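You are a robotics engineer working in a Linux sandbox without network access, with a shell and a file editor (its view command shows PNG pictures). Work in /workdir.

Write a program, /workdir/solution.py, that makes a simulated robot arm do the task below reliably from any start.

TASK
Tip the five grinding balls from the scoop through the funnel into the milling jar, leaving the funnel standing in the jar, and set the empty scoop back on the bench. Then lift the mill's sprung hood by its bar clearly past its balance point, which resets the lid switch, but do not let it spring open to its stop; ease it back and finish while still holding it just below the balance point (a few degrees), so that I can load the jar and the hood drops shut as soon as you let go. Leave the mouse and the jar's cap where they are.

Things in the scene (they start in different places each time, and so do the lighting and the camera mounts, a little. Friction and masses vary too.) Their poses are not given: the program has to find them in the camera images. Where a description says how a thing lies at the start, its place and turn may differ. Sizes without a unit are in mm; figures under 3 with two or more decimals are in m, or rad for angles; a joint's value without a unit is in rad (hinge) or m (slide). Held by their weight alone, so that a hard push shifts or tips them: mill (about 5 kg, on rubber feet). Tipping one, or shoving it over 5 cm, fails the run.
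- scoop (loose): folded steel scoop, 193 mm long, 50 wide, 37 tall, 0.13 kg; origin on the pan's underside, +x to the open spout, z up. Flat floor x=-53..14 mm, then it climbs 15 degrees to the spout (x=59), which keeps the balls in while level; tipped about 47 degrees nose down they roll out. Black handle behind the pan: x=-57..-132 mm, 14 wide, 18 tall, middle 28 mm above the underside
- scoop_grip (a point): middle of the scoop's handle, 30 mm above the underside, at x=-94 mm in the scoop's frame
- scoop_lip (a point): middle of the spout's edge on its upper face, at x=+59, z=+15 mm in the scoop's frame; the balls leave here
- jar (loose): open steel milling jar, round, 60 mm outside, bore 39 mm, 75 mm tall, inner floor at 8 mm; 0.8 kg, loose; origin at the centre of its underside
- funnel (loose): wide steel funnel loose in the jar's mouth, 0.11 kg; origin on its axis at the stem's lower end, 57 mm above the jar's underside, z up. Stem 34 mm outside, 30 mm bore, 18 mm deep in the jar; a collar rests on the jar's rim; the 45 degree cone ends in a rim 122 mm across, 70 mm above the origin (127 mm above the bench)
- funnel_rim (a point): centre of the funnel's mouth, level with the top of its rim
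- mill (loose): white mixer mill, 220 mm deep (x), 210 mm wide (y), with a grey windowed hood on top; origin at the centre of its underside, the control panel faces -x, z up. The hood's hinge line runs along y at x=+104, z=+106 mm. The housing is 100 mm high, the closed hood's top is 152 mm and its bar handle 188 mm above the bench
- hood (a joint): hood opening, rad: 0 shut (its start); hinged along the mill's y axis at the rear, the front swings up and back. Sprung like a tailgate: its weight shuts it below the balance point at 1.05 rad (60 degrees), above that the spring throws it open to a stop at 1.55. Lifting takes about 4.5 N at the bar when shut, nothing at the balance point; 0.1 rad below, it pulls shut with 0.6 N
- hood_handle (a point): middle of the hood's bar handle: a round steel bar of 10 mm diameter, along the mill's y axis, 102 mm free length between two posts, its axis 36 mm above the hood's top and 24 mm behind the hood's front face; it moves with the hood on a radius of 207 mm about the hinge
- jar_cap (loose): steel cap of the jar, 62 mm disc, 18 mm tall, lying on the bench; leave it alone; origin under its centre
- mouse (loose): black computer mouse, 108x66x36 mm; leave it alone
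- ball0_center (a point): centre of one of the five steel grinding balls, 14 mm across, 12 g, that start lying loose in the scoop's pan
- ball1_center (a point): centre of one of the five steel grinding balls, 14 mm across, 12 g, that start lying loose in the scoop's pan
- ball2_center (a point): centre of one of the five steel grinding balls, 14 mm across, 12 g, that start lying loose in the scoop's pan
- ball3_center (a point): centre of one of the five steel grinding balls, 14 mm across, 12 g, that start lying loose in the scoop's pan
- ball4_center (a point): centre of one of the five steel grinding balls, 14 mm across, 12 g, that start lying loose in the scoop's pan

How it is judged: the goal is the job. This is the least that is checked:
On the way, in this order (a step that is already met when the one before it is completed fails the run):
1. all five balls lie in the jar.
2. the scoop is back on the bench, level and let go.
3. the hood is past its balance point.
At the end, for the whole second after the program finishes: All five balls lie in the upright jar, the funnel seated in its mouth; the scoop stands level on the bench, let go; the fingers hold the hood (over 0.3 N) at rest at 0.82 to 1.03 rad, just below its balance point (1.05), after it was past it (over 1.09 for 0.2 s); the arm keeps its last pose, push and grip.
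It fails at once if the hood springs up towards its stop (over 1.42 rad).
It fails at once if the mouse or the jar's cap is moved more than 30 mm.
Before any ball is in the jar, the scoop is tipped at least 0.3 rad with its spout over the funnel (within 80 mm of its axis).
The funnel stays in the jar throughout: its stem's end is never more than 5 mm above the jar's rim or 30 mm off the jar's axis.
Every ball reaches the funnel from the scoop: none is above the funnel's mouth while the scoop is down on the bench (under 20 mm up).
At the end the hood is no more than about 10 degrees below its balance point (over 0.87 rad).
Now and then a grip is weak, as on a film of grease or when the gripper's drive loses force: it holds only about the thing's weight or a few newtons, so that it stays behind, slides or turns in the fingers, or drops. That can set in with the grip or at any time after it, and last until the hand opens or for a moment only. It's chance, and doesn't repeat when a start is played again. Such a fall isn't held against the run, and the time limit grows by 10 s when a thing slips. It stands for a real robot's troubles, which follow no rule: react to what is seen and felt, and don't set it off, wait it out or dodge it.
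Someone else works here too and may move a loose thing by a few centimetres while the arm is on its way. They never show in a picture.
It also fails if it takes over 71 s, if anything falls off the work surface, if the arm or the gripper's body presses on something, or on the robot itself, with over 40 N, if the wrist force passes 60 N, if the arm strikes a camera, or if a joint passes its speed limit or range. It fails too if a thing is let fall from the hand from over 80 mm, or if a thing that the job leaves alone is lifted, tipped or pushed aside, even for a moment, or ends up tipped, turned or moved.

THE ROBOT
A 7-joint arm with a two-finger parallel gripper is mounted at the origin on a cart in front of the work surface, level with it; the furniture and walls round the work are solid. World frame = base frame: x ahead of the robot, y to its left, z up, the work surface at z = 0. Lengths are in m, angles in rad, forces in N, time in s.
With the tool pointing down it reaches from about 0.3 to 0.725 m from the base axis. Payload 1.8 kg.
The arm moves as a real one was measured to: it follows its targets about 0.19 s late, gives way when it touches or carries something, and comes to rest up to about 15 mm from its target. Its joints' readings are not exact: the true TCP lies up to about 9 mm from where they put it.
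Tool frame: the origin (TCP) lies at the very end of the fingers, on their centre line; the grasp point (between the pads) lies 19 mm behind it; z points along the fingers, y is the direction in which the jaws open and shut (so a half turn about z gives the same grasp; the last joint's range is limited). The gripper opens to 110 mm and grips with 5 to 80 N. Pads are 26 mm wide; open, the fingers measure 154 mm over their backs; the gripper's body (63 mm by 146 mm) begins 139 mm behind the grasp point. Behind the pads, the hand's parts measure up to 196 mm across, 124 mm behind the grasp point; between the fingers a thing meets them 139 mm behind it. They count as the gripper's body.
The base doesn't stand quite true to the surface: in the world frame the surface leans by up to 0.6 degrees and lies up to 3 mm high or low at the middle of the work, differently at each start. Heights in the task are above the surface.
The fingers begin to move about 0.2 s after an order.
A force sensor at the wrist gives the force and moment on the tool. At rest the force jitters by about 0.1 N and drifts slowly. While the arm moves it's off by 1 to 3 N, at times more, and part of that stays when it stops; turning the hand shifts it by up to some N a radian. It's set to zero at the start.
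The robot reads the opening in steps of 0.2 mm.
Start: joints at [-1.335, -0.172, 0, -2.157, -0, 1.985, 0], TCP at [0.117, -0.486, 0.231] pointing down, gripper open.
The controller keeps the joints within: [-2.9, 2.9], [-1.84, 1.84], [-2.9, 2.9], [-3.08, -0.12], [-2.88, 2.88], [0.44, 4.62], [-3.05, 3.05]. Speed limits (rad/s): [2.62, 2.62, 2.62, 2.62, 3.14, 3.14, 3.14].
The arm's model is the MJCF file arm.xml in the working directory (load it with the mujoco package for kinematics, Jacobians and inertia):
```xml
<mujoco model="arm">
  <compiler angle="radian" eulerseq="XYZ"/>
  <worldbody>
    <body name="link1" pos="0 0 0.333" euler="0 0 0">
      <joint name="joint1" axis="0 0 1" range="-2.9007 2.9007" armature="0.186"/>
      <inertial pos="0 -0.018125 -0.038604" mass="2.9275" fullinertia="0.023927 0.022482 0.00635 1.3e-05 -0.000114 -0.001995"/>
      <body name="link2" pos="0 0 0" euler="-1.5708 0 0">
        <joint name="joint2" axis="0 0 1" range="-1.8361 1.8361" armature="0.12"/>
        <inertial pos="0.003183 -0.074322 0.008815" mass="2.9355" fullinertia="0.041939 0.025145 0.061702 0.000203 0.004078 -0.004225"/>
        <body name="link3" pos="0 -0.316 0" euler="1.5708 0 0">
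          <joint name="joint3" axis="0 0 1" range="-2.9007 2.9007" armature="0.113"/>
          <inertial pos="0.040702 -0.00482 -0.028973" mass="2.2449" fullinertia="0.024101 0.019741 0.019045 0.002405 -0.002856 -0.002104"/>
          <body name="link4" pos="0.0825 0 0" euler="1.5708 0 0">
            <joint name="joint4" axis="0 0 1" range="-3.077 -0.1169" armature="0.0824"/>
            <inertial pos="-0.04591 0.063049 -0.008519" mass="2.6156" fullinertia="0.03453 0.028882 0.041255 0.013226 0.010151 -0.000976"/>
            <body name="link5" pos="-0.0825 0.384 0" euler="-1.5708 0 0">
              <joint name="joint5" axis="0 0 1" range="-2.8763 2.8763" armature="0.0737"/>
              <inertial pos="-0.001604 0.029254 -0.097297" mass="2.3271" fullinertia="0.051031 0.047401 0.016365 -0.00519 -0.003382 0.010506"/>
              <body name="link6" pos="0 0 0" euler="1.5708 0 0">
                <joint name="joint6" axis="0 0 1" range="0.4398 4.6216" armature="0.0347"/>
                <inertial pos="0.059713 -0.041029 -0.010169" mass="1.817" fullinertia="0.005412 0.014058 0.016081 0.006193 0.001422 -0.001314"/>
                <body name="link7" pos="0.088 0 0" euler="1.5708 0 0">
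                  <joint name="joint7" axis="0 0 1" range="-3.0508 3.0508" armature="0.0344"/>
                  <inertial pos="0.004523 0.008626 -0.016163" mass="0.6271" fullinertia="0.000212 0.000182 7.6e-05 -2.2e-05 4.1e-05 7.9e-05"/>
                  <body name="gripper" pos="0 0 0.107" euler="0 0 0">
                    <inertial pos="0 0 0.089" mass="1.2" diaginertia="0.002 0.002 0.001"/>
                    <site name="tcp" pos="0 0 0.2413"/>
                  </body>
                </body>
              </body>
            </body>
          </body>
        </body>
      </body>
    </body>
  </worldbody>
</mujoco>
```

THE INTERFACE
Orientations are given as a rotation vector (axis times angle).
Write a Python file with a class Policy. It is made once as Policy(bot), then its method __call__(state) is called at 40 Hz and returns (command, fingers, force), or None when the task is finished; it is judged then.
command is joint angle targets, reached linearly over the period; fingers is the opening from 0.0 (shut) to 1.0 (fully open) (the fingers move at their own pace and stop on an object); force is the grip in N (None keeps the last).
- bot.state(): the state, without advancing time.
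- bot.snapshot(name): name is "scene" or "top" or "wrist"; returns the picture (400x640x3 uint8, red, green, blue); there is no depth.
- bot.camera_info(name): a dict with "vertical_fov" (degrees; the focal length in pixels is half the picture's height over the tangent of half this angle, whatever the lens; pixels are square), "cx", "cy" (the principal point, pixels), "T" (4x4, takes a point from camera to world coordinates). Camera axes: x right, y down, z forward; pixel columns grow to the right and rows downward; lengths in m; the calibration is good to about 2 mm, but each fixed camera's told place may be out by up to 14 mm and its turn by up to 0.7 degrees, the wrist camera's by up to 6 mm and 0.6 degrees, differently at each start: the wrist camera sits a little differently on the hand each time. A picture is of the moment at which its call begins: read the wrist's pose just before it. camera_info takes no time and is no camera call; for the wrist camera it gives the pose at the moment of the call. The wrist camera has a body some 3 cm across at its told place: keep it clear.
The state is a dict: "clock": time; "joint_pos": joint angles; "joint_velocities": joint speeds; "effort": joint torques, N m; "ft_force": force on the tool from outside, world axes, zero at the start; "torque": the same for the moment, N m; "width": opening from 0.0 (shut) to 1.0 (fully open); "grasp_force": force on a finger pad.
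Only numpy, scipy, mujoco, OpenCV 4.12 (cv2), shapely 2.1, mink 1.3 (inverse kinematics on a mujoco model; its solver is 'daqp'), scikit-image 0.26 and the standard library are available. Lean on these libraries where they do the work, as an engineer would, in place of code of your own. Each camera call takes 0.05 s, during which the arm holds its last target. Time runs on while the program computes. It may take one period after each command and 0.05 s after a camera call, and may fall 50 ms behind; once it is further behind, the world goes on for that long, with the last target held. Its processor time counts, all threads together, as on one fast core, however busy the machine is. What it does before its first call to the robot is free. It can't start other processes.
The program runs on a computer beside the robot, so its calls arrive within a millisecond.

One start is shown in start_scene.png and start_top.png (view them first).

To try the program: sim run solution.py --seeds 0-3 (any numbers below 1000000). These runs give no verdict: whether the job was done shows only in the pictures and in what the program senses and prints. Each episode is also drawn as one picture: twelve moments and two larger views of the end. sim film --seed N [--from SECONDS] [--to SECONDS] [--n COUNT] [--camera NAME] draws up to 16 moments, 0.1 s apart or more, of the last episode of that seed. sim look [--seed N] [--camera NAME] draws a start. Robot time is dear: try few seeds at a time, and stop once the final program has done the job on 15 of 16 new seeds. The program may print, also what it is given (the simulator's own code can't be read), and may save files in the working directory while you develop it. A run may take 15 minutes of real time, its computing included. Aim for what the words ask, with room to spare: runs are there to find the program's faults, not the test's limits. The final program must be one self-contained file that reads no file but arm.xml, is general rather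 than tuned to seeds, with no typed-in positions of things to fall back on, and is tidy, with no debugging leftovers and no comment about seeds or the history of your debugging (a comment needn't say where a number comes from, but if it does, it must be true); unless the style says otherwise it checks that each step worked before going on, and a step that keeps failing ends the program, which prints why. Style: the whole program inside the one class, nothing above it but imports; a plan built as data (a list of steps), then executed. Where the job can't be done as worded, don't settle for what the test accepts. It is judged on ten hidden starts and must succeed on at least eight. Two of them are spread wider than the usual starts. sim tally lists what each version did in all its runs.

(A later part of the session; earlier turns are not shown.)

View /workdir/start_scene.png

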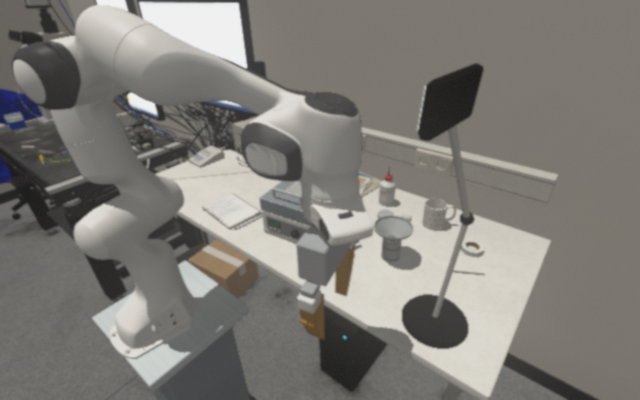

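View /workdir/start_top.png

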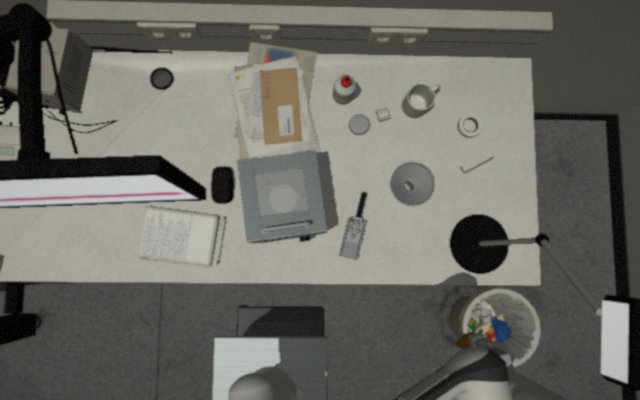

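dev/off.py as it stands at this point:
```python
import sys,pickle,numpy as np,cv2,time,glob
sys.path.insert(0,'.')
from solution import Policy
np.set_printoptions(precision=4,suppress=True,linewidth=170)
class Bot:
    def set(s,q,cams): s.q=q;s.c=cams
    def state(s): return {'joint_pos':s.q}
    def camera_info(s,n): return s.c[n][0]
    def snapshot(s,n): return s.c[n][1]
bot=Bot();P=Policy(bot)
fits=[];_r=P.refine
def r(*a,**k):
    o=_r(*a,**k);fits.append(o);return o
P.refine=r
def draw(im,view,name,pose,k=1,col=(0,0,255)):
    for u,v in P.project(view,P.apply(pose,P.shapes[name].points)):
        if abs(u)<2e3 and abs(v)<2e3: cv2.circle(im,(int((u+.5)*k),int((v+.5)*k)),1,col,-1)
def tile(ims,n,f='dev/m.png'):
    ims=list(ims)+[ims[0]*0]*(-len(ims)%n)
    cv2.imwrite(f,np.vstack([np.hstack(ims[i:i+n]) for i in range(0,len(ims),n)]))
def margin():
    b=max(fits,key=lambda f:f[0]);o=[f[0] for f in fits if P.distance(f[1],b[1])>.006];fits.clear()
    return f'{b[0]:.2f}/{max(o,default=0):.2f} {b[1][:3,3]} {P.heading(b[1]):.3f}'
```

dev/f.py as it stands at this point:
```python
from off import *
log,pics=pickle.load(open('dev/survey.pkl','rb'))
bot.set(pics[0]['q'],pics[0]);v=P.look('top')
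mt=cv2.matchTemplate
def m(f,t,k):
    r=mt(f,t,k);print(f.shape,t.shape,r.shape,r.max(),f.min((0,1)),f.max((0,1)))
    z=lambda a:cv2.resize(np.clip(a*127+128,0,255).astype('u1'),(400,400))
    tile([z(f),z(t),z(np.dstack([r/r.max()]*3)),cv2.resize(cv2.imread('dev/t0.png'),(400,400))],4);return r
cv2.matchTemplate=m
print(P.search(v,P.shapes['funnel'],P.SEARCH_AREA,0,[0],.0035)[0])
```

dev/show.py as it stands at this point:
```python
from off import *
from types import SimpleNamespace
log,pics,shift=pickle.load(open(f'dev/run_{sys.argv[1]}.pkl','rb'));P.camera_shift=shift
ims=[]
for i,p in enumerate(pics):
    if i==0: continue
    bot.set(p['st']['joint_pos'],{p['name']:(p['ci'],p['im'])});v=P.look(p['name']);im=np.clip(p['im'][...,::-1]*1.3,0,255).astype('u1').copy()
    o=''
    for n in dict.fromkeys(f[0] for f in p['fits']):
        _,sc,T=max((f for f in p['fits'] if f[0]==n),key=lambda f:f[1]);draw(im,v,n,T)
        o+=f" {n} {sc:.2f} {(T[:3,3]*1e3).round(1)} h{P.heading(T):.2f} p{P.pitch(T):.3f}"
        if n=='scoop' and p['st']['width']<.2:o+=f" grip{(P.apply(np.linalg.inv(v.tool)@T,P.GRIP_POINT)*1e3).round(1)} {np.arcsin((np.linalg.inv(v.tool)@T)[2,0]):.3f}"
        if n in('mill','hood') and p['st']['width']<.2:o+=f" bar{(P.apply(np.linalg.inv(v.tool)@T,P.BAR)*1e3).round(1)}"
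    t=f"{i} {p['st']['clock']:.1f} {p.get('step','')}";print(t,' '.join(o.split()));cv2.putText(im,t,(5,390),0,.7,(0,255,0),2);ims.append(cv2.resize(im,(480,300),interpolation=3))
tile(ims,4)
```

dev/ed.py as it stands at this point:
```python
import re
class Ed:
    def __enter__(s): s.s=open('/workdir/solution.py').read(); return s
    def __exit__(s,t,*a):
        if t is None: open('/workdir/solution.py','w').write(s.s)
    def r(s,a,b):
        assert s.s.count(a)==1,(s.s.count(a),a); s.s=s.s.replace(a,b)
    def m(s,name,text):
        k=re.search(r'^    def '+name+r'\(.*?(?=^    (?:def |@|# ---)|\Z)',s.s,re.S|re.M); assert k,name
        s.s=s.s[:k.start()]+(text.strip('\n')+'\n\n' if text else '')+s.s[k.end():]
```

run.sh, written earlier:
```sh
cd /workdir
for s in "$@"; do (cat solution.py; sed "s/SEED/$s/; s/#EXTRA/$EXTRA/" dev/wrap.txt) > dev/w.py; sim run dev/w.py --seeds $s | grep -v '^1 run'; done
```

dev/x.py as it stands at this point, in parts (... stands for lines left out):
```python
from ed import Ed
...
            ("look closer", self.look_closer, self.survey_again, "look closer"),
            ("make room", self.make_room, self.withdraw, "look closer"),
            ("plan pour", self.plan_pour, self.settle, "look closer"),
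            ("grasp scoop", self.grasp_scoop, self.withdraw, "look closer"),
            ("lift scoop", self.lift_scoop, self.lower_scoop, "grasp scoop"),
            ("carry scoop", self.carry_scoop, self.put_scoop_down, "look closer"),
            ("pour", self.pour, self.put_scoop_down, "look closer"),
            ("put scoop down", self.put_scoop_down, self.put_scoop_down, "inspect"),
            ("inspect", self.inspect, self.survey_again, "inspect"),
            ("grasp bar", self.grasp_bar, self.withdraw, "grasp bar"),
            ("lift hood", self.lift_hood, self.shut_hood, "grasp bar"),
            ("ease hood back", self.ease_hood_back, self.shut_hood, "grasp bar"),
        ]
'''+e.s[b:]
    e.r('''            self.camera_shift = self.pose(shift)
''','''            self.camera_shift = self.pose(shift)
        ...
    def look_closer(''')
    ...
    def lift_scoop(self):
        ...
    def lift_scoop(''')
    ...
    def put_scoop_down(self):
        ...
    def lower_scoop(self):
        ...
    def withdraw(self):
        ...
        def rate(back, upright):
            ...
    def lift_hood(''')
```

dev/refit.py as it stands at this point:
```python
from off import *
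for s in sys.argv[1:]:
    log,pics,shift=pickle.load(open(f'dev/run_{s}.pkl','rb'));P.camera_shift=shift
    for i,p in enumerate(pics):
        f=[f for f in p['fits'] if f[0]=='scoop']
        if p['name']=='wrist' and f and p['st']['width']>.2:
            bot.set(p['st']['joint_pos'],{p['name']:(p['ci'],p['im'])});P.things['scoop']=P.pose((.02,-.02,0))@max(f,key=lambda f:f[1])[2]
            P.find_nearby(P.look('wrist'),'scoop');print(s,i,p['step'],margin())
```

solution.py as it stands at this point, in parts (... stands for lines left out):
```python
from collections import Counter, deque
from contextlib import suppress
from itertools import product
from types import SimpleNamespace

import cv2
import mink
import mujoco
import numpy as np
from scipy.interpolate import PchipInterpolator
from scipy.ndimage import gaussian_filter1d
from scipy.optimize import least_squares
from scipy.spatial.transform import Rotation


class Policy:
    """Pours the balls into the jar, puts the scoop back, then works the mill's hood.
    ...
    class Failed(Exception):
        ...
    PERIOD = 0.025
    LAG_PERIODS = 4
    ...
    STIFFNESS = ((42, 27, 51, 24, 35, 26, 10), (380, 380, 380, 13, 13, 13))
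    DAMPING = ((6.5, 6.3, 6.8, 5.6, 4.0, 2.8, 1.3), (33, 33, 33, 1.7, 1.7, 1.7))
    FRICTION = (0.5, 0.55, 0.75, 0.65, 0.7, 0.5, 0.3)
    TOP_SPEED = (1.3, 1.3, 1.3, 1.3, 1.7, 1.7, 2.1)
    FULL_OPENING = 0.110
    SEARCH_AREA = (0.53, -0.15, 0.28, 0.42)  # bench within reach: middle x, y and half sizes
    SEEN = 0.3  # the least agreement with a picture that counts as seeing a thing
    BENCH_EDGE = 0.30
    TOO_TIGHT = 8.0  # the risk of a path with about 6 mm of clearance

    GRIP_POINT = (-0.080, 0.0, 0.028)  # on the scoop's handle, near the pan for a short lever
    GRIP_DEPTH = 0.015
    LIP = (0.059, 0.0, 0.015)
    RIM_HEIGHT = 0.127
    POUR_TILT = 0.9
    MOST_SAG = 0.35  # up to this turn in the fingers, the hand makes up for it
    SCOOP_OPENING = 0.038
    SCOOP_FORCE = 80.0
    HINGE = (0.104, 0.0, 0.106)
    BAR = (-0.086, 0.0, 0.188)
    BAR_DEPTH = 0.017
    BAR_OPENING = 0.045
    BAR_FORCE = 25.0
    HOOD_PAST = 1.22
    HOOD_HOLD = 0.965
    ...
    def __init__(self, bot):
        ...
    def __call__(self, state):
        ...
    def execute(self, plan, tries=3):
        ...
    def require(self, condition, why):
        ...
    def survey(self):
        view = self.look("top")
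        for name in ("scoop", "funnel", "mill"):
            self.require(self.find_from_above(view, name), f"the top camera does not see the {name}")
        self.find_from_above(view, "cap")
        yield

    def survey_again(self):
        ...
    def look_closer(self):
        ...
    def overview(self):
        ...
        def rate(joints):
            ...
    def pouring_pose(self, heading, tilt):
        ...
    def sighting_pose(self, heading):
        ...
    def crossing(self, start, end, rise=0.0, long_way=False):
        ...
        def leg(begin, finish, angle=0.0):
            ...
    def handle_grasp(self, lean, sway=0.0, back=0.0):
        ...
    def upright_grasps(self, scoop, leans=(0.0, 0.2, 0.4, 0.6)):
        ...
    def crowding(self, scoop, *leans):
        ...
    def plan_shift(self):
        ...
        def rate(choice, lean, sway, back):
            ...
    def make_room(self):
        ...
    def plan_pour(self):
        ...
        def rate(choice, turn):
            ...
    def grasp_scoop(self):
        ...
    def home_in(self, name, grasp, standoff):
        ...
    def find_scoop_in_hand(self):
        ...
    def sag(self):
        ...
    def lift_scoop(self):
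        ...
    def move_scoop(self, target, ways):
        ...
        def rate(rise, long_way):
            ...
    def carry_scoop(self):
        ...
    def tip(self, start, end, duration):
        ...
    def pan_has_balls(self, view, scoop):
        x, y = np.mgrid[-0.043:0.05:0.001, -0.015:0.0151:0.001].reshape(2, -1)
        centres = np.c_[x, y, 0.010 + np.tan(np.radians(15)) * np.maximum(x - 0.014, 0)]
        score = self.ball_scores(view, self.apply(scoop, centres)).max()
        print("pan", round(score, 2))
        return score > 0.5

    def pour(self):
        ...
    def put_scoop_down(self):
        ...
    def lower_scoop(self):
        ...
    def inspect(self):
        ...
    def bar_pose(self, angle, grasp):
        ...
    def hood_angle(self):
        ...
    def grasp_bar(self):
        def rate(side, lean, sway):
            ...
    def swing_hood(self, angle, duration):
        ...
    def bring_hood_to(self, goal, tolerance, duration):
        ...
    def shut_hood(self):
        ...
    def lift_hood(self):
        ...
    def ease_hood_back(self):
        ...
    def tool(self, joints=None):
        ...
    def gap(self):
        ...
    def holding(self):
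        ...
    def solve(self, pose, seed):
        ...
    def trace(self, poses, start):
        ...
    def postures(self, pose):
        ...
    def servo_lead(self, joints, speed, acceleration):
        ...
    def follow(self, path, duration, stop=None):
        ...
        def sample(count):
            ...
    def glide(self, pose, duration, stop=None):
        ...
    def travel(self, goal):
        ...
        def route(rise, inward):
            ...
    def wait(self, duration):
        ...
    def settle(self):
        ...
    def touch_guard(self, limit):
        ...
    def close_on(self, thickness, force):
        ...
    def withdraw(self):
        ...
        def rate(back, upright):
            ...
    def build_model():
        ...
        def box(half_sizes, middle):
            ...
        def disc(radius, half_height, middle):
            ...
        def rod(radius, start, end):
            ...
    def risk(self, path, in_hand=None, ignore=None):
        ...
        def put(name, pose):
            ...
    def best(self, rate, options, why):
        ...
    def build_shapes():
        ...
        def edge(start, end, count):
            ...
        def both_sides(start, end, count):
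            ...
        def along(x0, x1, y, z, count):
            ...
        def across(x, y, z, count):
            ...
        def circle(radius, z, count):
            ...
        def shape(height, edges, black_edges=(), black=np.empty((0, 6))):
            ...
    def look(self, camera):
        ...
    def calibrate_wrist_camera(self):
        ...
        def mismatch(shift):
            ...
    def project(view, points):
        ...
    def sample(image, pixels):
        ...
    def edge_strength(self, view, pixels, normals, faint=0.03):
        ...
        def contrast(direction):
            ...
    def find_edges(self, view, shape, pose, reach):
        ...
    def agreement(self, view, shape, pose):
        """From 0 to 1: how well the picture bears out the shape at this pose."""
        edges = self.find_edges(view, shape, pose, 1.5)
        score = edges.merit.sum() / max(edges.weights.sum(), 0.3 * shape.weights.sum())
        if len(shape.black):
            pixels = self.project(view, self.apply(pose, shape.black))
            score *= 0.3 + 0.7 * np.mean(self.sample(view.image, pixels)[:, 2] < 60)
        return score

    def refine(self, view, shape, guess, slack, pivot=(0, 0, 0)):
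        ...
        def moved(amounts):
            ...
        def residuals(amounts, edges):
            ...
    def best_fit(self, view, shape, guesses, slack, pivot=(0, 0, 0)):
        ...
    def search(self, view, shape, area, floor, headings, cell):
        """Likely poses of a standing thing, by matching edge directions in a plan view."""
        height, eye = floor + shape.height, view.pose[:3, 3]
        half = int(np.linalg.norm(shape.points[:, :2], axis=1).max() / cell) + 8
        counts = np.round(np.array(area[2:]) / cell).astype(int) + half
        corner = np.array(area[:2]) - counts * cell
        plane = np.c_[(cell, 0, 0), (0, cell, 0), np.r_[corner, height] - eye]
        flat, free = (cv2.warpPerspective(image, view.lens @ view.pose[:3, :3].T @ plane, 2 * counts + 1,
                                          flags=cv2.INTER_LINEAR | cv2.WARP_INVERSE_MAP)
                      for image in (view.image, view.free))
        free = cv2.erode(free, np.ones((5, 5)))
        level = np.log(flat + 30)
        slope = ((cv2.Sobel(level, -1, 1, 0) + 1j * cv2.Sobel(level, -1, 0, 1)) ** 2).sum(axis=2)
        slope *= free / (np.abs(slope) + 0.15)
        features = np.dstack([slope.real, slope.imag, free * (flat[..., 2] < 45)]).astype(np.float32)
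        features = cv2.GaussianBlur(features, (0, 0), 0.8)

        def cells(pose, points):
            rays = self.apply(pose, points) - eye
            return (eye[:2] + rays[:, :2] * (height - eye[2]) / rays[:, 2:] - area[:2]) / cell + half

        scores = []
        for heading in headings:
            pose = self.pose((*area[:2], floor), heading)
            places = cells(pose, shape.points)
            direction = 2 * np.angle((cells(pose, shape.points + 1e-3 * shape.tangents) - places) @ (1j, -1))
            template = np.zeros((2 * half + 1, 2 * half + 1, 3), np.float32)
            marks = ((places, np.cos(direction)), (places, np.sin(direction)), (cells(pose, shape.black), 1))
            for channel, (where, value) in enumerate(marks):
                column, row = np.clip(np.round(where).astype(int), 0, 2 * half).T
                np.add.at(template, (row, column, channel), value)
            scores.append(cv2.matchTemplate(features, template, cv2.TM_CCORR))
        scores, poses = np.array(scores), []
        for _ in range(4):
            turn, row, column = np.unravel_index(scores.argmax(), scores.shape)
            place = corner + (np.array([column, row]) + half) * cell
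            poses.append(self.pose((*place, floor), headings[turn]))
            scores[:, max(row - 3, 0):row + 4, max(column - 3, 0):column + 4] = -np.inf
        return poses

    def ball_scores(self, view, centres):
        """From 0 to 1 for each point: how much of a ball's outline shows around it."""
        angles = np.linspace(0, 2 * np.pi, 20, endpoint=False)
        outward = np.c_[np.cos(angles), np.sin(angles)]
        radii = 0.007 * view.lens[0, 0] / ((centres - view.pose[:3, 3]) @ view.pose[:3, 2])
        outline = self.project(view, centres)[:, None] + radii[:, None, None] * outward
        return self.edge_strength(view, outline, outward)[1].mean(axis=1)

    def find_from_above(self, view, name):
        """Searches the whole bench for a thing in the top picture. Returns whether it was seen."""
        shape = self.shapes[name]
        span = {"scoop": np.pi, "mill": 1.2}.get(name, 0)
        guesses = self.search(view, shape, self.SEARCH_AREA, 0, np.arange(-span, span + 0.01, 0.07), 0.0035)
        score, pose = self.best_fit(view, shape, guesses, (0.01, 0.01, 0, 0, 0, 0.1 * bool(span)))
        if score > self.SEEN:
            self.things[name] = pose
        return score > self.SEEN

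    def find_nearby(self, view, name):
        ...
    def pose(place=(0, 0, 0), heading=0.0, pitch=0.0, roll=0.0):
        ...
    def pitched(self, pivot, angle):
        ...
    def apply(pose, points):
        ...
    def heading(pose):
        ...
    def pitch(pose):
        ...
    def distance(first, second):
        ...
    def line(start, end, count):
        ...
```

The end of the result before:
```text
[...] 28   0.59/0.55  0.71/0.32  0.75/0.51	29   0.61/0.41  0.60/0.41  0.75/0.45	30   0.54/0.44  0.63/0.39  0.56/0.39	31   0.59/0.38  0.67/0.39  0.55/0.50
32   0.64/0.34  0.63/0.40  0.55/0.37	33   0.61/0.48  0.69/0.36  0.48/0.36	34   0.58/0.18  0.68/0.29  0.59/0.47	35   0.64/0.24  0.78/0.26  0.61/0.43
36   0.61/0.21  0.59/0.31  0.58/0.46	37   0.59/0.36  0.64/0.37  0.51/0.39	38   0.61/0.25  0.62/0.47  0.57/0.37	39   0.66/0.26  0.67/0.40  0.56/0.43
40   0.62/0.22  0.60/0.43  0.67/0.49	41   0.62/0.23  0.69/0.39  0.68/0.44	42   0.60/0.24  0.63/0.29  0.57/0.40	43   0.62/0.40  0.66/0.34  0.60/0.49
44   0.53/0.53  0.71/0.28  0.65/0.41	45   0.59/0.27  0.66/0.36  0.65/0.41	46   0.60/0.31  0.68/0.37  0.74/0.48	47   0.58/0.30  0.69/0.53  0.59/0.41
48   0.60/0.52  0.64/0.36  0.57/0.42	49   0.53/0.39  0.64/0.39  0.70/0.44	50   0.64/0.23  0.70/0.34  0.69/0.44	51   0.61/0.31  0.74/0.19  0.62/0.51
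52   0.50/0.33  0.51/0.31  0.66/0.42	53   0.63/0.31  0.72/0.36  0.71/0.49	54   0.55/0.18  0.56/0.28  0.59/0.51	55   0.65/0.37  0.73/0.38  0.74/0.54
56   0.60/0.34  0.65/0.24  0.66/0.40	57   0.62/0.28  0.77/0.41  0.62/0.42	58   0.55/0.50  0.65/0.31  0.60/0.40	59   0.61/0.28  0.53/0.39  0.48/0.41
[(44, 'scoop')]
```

```bash
cd /workdir; export OMP_NUM_THREADS=1; cat > dev/f.py <<'E'
from off import *
log,pics=pickle.load(open('dev/survey.pkl','rb'));lay=pickle.load(open('dev/lay.pkl','rb'));o=[]
for s in range(60):
    bot.set(pics[0]['q'],{'top':(pics[0]['top'][0],cv2.imread(f'dev/t{s}.png')[...,::-1].copy())});v=P.look('top')
    o.append(int(np.median(P.sample(v.image,P.project(v,P.apply(lay[s]['scoop'],P.shapes['scoop'].black)))[:,2])))
print(o)
E
python dev/f.py; bash dev/run.sh 15 24 5 6
```

```text
[28, 24, 25, 32, 33, 33, 54, 29, 34, 32, 48, 22, 33, 53, 33, 61, 33, 40, 27, 38, 38, 34, 38, 19, 62, 50, 46, 28, 29, 27, 35, 42, 22, 30, 54, 52, 48, 30, 42, 39, 45, 49, 49, 34, 23, 21, 34, 32, 27, 29, 27, 32, 29, 24, 56, 27, 26, 24, 45, 40]
seed 15: ran (42.5 s, 2.98 s of it while the program computed)
  peaks (forces smoothed over 0.04 s; joint_speed as a share of its limit): {'wrist_N': 5.69, 'joint_speed': 0.45}
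  printed:
    rise 0.0158 0.0104
    pan 0.37
    touched True 0.0149
    hood 0.754 0.739 0.67
    hood 1.224 1.214 0.61
    hood 0.981 0.965 0.63
    END ease hood back 41.2
seed 15 drawn, picture: /workdir/pics/film_7_15.png
seed 24: ran (54.68 s, 4.03 s of it while the program computed)
  peaks (forces smoothed over 0.04 s; joint_speed as a share of its limit): {'wrist_N': 6.56, 'joint_speed': 0.62}; upsets: ['mill was moved 35 mm at 40.6 s']
  printed:
    touched True 0.0208
    rise 0.0153 0.0111
    pan 0.3
    touched True 0.0123
    hood 0.761 0.732 0.62
    hood 1.232 1.227 0.62
    hood 0.989 0.989 0.61
    hood 0.966 0.97 0.61
    END ease hood back 53.4
seed 24 drawn, picture: /workdir/pics/film_8_24.png
seed 5: ran (49.53 s, 3.16 s of it while the program computed)
  peaks (forces smoothed over 0.04 s; joint_speed as a share of its limit): {'wrist_N': 5.47, 'joint_speed': 0.64}
  printed:
    rise 0.0137 0.0108
    pan 0.36
    touched True 0.0128
    hood 0.753 0.75 0.63
    hood 1.223 1.218 0.63
    hood 0.984 0.984 0.67
    END ease hood back 48.2
seed 5 drawn, picture: /workdir/pics/film_9_5.png
seed 6: ran (43.43 s, 3.13 s of it while the program computed)
  peaks (forces smoothed over 0.04 s; joint_speed as a share of its limit): {'wrist_N': 5.6, 'joint_speed': 0.59}
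  printed:
    rise 0.0121 0.0111
    pan 0.29
    touched True 0.0118
    hood 0.754 0.739 0.64
    hood 1.218 1.207 0.63
    hood 0.979 0.968 0.7
    END ease hood back 42.1
seed 6 drawn, picture: /workdir/pics/film_10_6.png
```

```bash
cd /workdir; export OMP_NUM_THREADS=1; python dev/show.py 24; for s in 15 5 6; do python - <<E
import pickle,numpy as np
log,pics,_=pickle.load(open('dev/run_$s.pkl','rb'))
print([(l[3],round(l[0]['clock'],1)) for a,l in zip(log,log[1:]) if a[3]!=l[3]])
E
done
```

View /workdir/dev/m.png

View /workdir/pics/film_8_24.png

```text
1 0.1 survey scoop 0.34 [ 473.4 -319.4 0. ] h-3.01 p-0.000 funnel 0.65 [ 560. -231.9 0. ] h0.00 p-0.000 mill 0.55 [507.6 -24.4 0. ] h0.15 p-0.000 cap 0.62 [622.1 180.4 0. ] h0.00 p-0.000
2 3.5 look closer funnel 0.73 [ 576.4 -260.1 -4.6] h0.00 p-0.000 scoop 0.68 [ 490. -351.1 2.7] h-3.00 p-0.000
3 6.0 make room scoop 0.54 [ 484.5 -353. -4.6] h-2.98 p-0.000
4 7.4 make room scoop 0.56 [ 488.9 -348.7 -7.7] h-2.97 p-0.000
5 9.0 make room scoop 0.57 [ 487.9 -348.9 -3.7] h-2.97 p-0.000
6 13.9 make room scoop 0.71 [ 439. -458.5 -9.4] h-2.95 p-0.000
7 15.7 grasp scoop scoop 0.66 [ 437.6 -456.3 -7.4] h-2.98 p-0.000
8 17.1 grasp scoop scoop 0.69 [ 437.8 -453.8 -5.5] h-2.97 p-0.000
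9 18.6 grasp scoop scoop 0.71 [ 437.6 -453.2 -1.7] h-2.96 p-0.000
10 20.4 lift scoop scoop 0.73 [ 437.9 -455.4 13.7] h-2.97 p-0.022 grip[ 0.5 0.4 -20.6] -0.023
11 23.4 carry scoop scoop 0.71 [ 604.6 -254.9 152.7] h-2.95 p-0.083 grip[ 0.1 0.4 -19.1] -0.008 funnel 0.83 [ 575.3 -258.8 -9.4] h0.00 p-0.000
12 28.7 pour scoop 0.71 [ 638.7 -247.9 156.8] h-2.95 p0.955 grip[ 0.5 0.3 -19.5] 0.050
13 30.8 put scoop down scoop 0.64 [ 646. -245.2 143.5] h-2.96 p0.013 grip[ 0.5 -0.1 -20. ] 0.055
14 33.9 put scoop down scoop 0.72 [ 437.2 -451.8 15.1] h-2.96 p-0.019 grip[ 0.7 0.3 -20.6] 0.032
15 38.9 inspect funnel 0.64 [ 576.4 -260.5 -12.2] h0.00 p-0.000 scoop 0.68 [ 433.5 -459.8 -9. ] h-2.99 p-0.000
16 41.4 grasp bar mill 0.69 [491.5 -63.6 1.1] h0.15 p-0.000
17 42.6 grasp bar mill 0.69 [491.2 -63.8 1.9] h0.15 p-0.000
18 44.1 grasp bar mill 0.73 [490.6 -63.4 1.3] h0.15 p-0.000
19 47.8 lift hood hood 0.62 [449.8 -70.2 98.6] h0.14 p0.732 bar[ -2.7 1. -10.6]
20 49.8 lift hood hood 0.62 [462.9 -68.3 174.1] h0.11 p1.227 bar[ -3.5 -1.4 -17.7]
21 52.0 ease hood back hood 0.61 [451. -71.3 140.9] h0.13 p0.989 bar[ -3.6 -1.9 -18.7]
22 53.0 ease hood back hood 0.61 [450.3 -71.4 138.7] h0.13 p0.970 bar[ -3.6 -2.3 -19.5]
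[('survey', 0.1), ('look closer', 1.1), ('plan pour', 3.2), ('grasp scoop', 3.9), ('lift scoop', 9.3), ('carry scoop', 10.2), ('pour', 12.9), ('put scoop down', 19.8), ('inspect', 26.2), ('grasp bar', 27.9), ('lift hood', 33.7), ('ease hood back', 39.0)]
[('survey', 0.1), ('look closer', 1.2), ('plan pour', 3.5), ('grasp scoop', 4.2), ('lift scoop', 9.6), ('carry scoop', 10.5), ('pour', 16.0), ('put scoop down', 22.7), ('inspect', 33.6), ('grasp bar', 35.3), ('lift hood', 40.8), ('ease hood back', 46.0)]
[('survey', 0.1), ('look closer', 1.1), ('plan pour', 3.4), ('grasp scoop', 4.2), ('lift scoop', 9.6), ('carry scoop', 10.4), ('pour', 13.5), ('put scoop down', 20.2), ('inspect', 27.2), ('grasp bar', 28.7), ('lift hood', 34.7), ('ease hood back', 39.9)]
```

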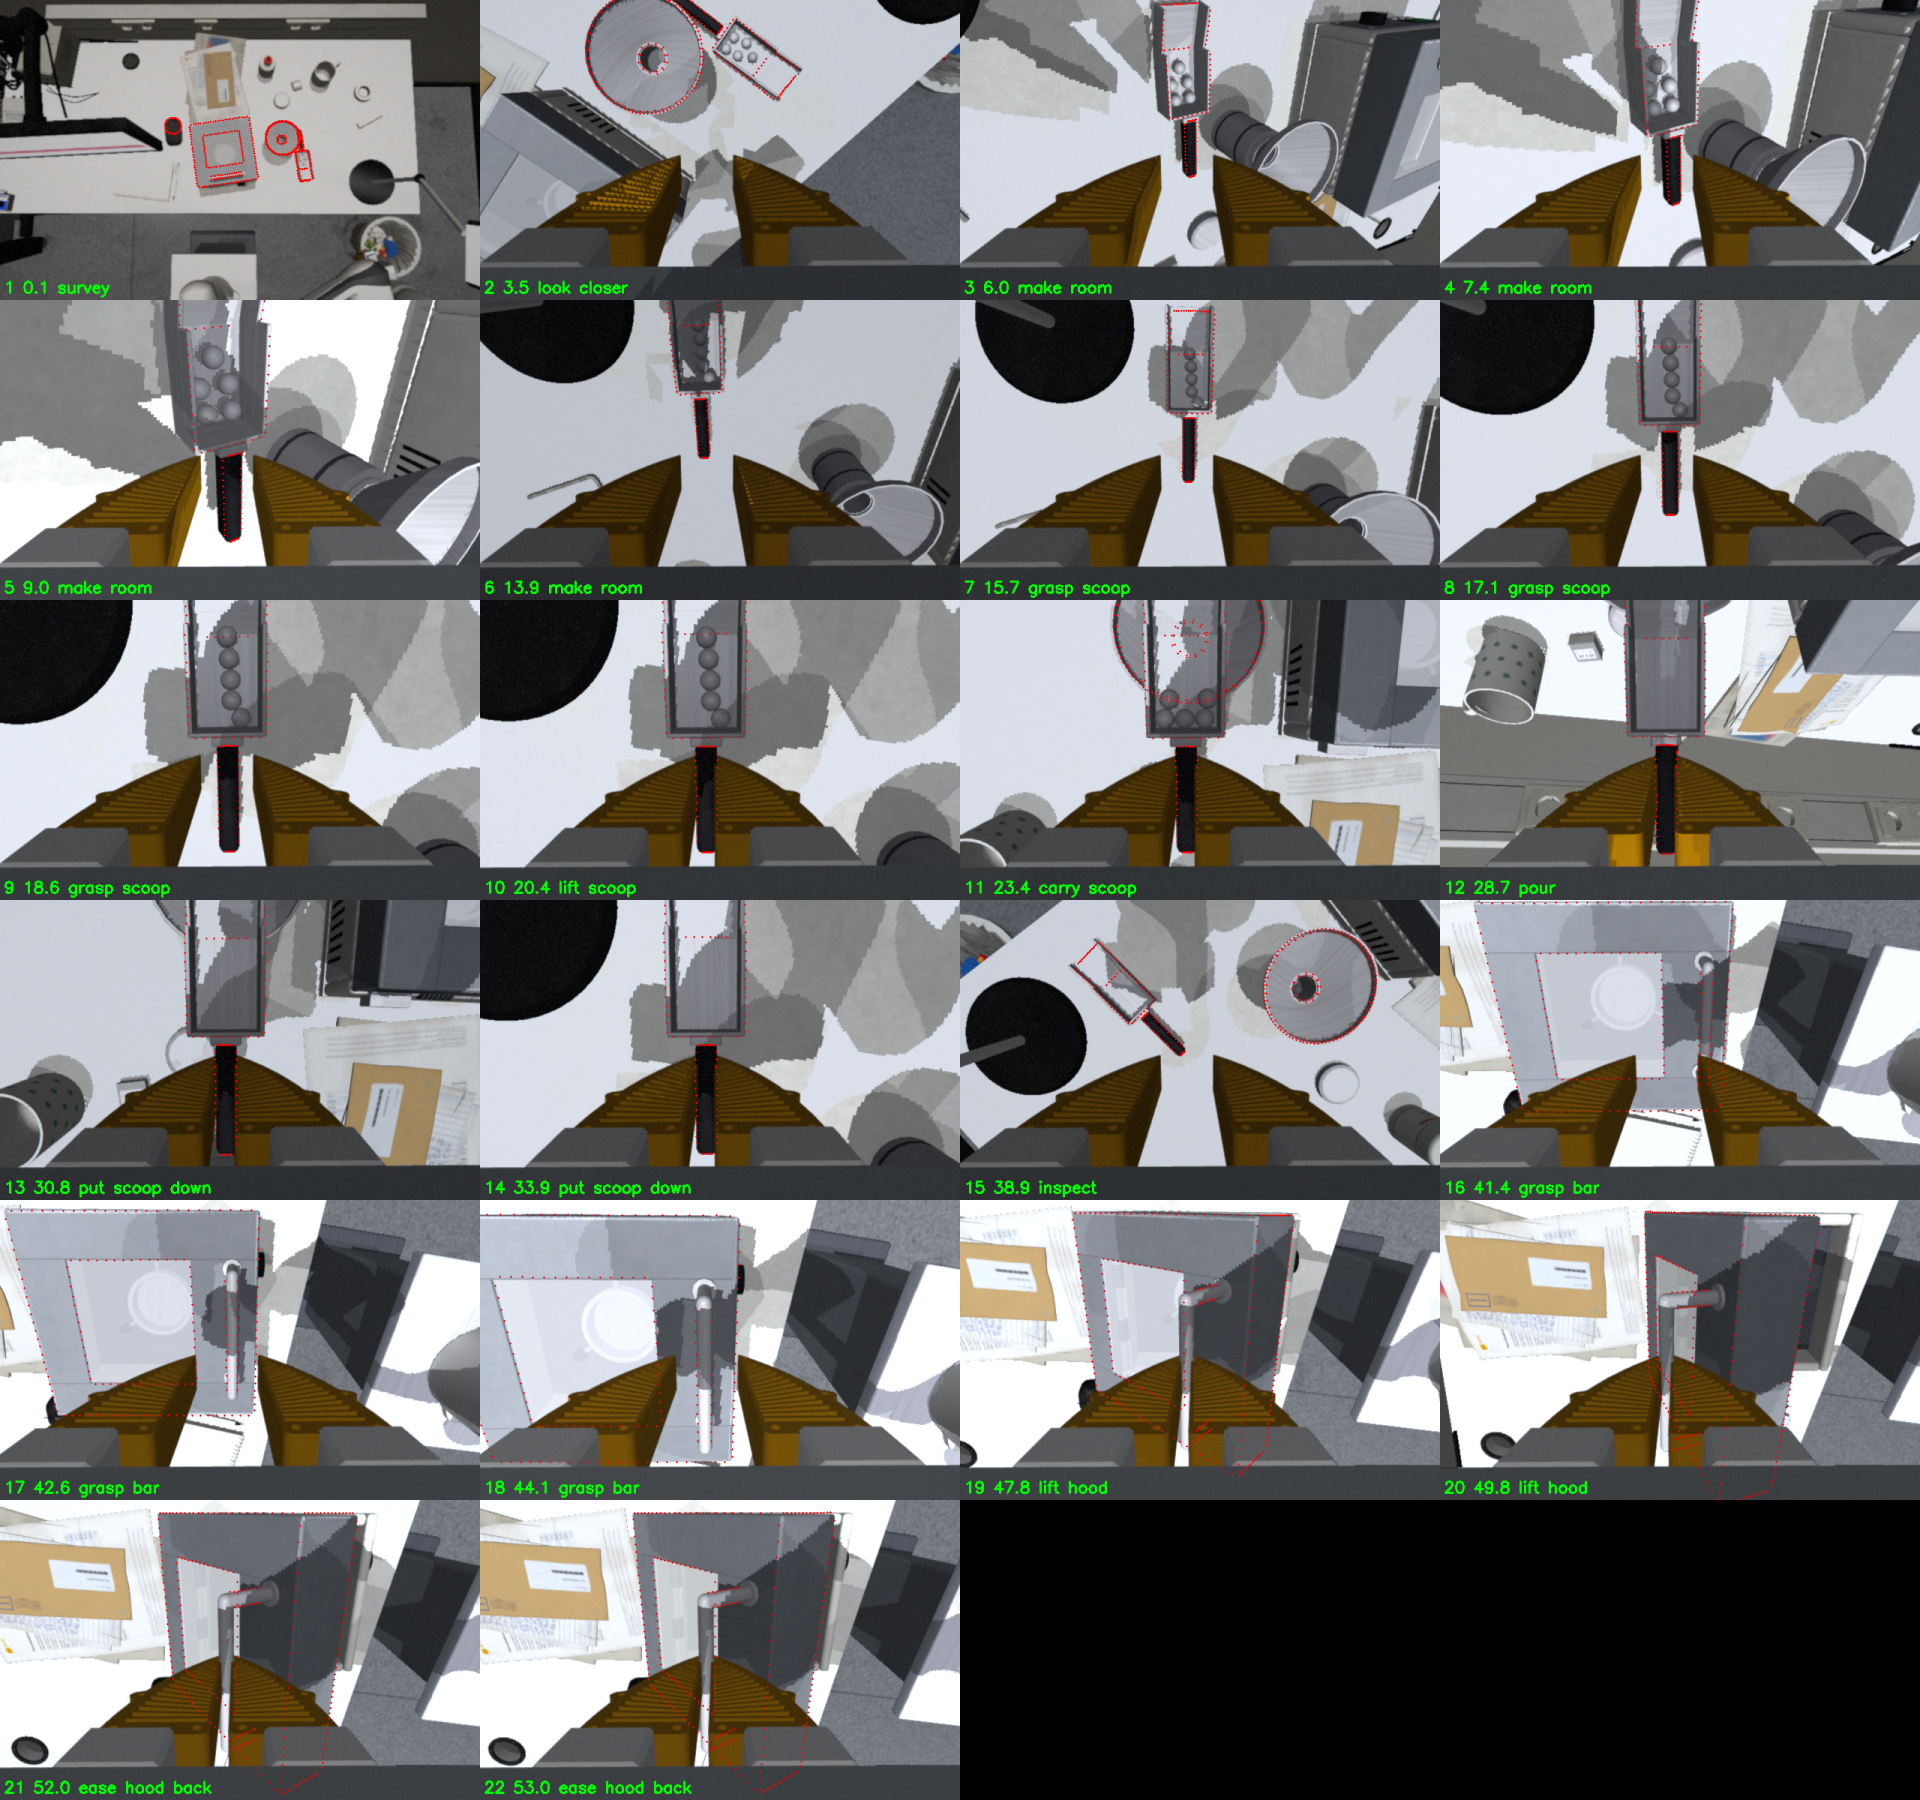

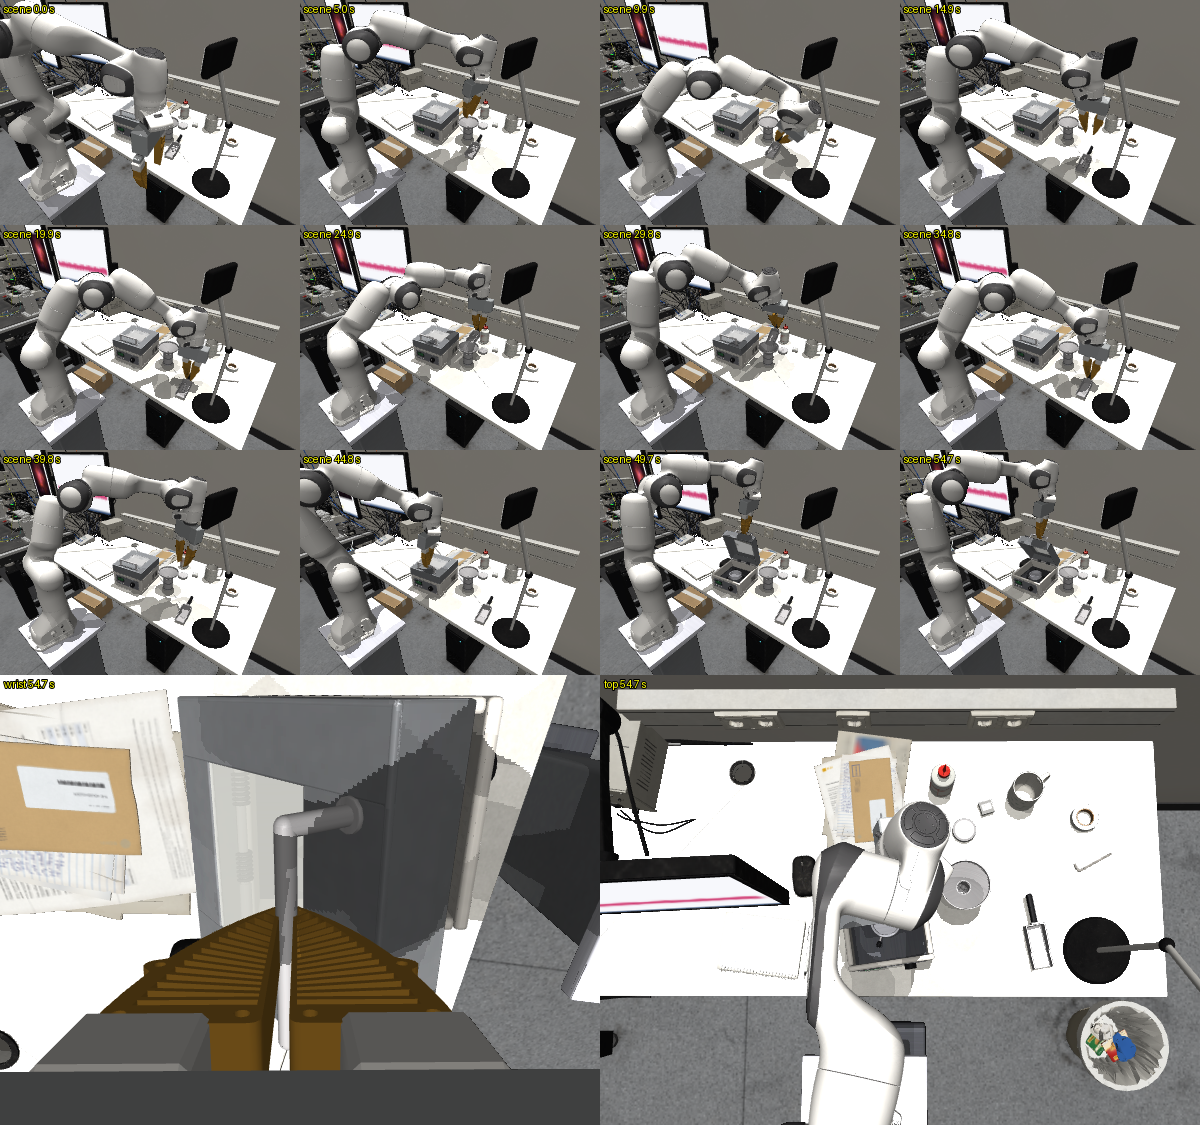

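```bash
cd /workdir; cat > dev/x.py <<'E'
from ed import Ed
with Ed() as e:
    e.r("[:, 2] < 60)","[:, 2] < self.BLACK)")
    e.r("free * (flat[..., 2] < 45)]","free * dark]")
    e.r("        features = np.dstack","        dark = np.clip((self.BLACK - flat[..., 2]) / 40, 0, 1)\n        features = np.dstack")
    e.r("    BENCH_EDGE =","    BLACK = 80  # the scoop's handle is darker than this, even under glare\n    BENCH_EDGE =")
    e.r("def find_from_above(self, view, name):","def find_from_above(self, view, name, area):")
    e.r("Searches the whole bench for","Searches an area of the bench for")
    e.r("shape, self.SEARCH_AREA, 0,","shape, area, 0,")
    e.r('''            self.require(self.find_from_above(view, name), f"the top camera does not see the {name}")
        self.find_from_above(view, "cap")
''','''            self.require(self.find_from_above(view, name, self.SEARCH_AREA),
                         f"the top camera does not see the {name}")
        self.find_from_above(view, "cap", (*self.things["funnel"][:2, 3], 0.22, 0.22))  # only to keep clear of it
''')
    e.m('inspect','''
    def check_scoop(self):
        view = self.look("wrist")
        if not self.find_nearby(view, "scoop"):
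            view = yield from self.overview()
        self.require(not self.pan_has_balls(view, self.things["scoop"]), "balls are left in the scoop")

    def check_funnel(self):
        """Looks straight down the funnel: it must stand, and no balls may be wedged across its throat."""
        def rate(joints):
            return self.risk([joints]) + np.abs(joints - self.reference).max() + 0.5 * abs(joints[6]), joints

        poses = [self.pose((*self.things["funnel"][:2, 3], 0.2), heading) @ self.pose((-0.067, 0, 0), roll=np.pi)
                 for heading in np.arange(8) * np.pi / 4]
        options = [(joints,) for pose in poses for joints in self.postures(pose)]
        yield from self.travel(self.best(rate, options, "the funnel is out of reach"))
        yield from self.settle()
        view = self.look("wrist")
        self.require(self.find_nearby(view, "funnel"), "the funnel is not standing where it was")
        radius, angle = np.mgrid[0.01:0.018:0.001, 0:2 * np.pi:61j][..., :-1]
        centres = np.dstack([radius * np.cos(angle), radius * np.sin(angle), 0.076 + radius])
        scores = self.ball_scores(view, self.apply(self.things["funnel"], centres.reshape(-1, 3)))
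        around = scores.reshape(radius.shape).max(axis=0)
        opposite = maximum_filter1d(np.roll(around, len(around) // 2), 21, mode="wrap")
        print("jam", np.minimum(around, opposite).max().round(2))
        self.require(np.minimum(around, opposite).max() < self.BALL_SEEN, "balls are wedged in the funnel")

    def poke_funnel(self):
        """Prods the funnel's throat lightly with the shut fingers."""
        self.require(self.find_nearby(self.look("wrist"), "funnel"), "the funnel is not seen")
        above = self.pose((*self.things["funnel"][:2, 3], 0.17), self.heading(self.tool()), roll=np.pi)
        self.opening = 0.0
        yield from self.glide(above, 0.8)
        yield from self.glide(self.pose((0, 0, -0.08)) @ above, 1.5, self.touch_guard(3))
        yield from self.glide(above, 0.7)
        self.opening = self.SCOOP_OPENING
''')
    e.r("import gaussian_filter1d","import gaussian_filter1d, maximum_filter1d")
    e.r("return score > 0.5","return score > self.BALL_SEEN")
    e.r("    BLACK =","    BALL_SEEN = 0.52\n    BLACK =")
    e.r('''self.put_scoop_down, "inspect"),
            ("inspect", self.inspect, self.survey_again, "inspect"),
''','''self.put_scoop_down, "check scoop"),
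            ("check scoop", self.check_scoop, self.survey_again, "look closer"),
            ("check funnel", self.check_funnel, self.poke_funnel, "check funnel"),
''')
E
python dev/x.py; export OMP_NUM_THREADS=1
cat > dev/jar.py <<'E'
from off import *
ims=[]
for s in sys.argv[1:]:
    log,pics,shift=pickle.load(open(f'dev/run_{s}.pkl','rb'));P.camera_shift=shift
    for p in [p for p in pics if p.get('step')=='check funnel'][-1:]:
        bot.set(p['st']['joint_pos'],{p['name']:(p['ci'],p['im'])});v=P.look('wrist');T=max(p['fits'],key=lambda f:f[1])[2]
        c=P.project(v,P.apply(T,(0,0,.08)));im=cv2.getRectSubPix(v.image.mean(2),(64,64),tuple(c));m=im[18:46,18:46]
        im=np.log(im+5);lo,hi=np.log(m.min()+5),np.log(m.max()+5)
        im=cv2.resize(np.clip((im-lo)/(hi-lo)*230+20,0,255).astype('u1'),(320,320),interpolation=2);cv2.putText(im,s,(5,25),0,.8,0,2);ims.append(im)
tile(ims,4)
E
bash dev/run.sh 56 36 20 8 29 55 3 11; python dev/jar.py 56 36 20 8 29 55 3 11
```

View /workdir/dev/m.png

```text
seed 56: ran (58.17 s, 4.22 s of it while the program computed)
  peaks (forces smoothed over 0.04 s; joint_speed as a share of its limit): {'wrist_N': 6.55, 'joint_speed': 0.56}
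  printed:
    touched True 0.0231
    rise 0.0163 0.0112
    pan 0.36
    touched True 0.0135
    pan 0.3
    jam 0.35
    grasp bar: the mill has moved
    hood 0.768 0.757 0.57
    hood 1.236 1.222 0.66
    hood 0.982 0.969 0.61
    END ease hood back 56.9
seed 56 drawn, picture: /workdir/pics/film_11_56.png
seed 36: ran (29.12 s, 4.58 s of it while the program computed)
  peaks (forces smoothed over 0.04 s; joint_speed as a share of its limit): {'wrist_N': 1.54, 'joint_speed': 0.63}
  printed:
    make room: the scoop has moved
    make room: the scoop has moved
    make room: the scoop has moved
    stopping, 'make room' failed 3 times
    END make room 27.8
seed 36 drawn, picture: /workdir/pics/film_12_36.png
seed 20: ran (53.58 s, 4.03 s of it while the program computed)
  peaks (forces smoothed over 0.04 s; joint_speed as a share of its limit): {'wrist_N': 5.78, 'joint_speed': 0.49}; upsets: ['mill was moved 26 mm at 40.3 s']
  printed:
    touched True 0.0119
    rise 0.0118 0.0105
    pan 0.34
    touched True 0.0165
    pan 0.33
    jam 0.29
    hood 0.76 0.763 0.66
    hood 1.226 1.207 0.56
    hood 0.98 0.979 0.63
    END ease hood back 52.3
seed 20 drawn, picture: /workdir/pics/film_13_20.png
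seed 8: ran (41.9 s, 2.95 s of it while the program computed)
  peaks (forces smoothed over 0.04 s; joint_speed as a share of its limit): {'wrist_N': 5.69, 'joint_speed': 0.53}
  printed:
    rise 0.0094 0.0101
    pan 0.33
    touched True 0.0165
    pan 0.3
    jam 0.47
    hood 0.763 0.744 0.64
    hood 1.224 1.202 0.65
    hood 0.979 0.957 0.65
    END ease hood back 40.6
seed 8 drawn, picture: /workdir/pics/film_14_8.png
seed 29: stopped at 71.00 s: out of time (71.0 s, 5.61 s of it while the program computed)
  peaks (forces smoothed over 0.04 s; joint_speed as a share of its limit): {'wrist_N': 4.82, 'joint_speed': 0.58}
  printed:
    make room: the scoop has moved
    touched True 0.0119
    rise 0.0094 0.0101
    pan 0.32
    pour: the pose is out of reach
    touched True 0.0122
    rise 0.0091 0.0103
    pan 0.34
seed 29 drawn, picture: /workdir/pics/film_15_29.png
seed 55: stopped at 81.00 s: out of time (81.0 s, 7.71 s of it while the program computed)
  peaks (forces smoothed over 0.04 s; joint_speed as a share of its limit): {'wrist_N': 4.75, 'joint_speed': 0.65}
  printed:
    make room: the scoop has moved
    touched True 0.016
    rise 0.0145 0.0112
    pan 0.29
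    touched True 0.0143
    pan 0.53
    check scoop: balls are left in the scoop
    rise 0.002 0.0104
    lift scoop: the scoop slips in the fingers
    touched True 0.0206
    rise 0.0091 0.0106
    pan 0.28
seed 55 drawn, picture: /workdir/pics/film_16_55.png
seed 3: ran (44.64 s, 2.72 s of it while the program computed)
  peaks (forces smoothed over 0.04 s; joint_speed as a share of its limit): {'wrist_N': 5.85, 'joint_speed': 0.64}; upsets: ['mill was moved 25 mm at 31.2 s']
  printed:
    rise 0.0103 0.0103
    pan 0.3
    touched True 0.0114
    pan 0.33
    jam 0.22
    hood 0.754 0.728 0.55
    hood 1.228 1.207 0.51
    hood 0.981 0.958 0.53
    END ease hood back 43.3
seed 3 drawn, picture: /workdir/pics/film_17_3.png
seed 11: ran (43.3 s, 2.92 s of it while the program computed)
  peaks (forces smoothed over 0.04 s; joint_speed as a share of its limit): {'wrist_N': 5.76, 'joint_speed': 0.53}
  printed:
    rise 0.0129 0.0103
    pan 0.37
    touched True 0.0127
    pan 0.35
    jam 0.39
    hood 0.746 0.718 0.71
    hood 1.214 1.185 0.72
    hood 0.967 0.952 0.68
    END ease hood back 42.0
seed 11 drawn, picture: /workdir/pics/film_18_11.png
```

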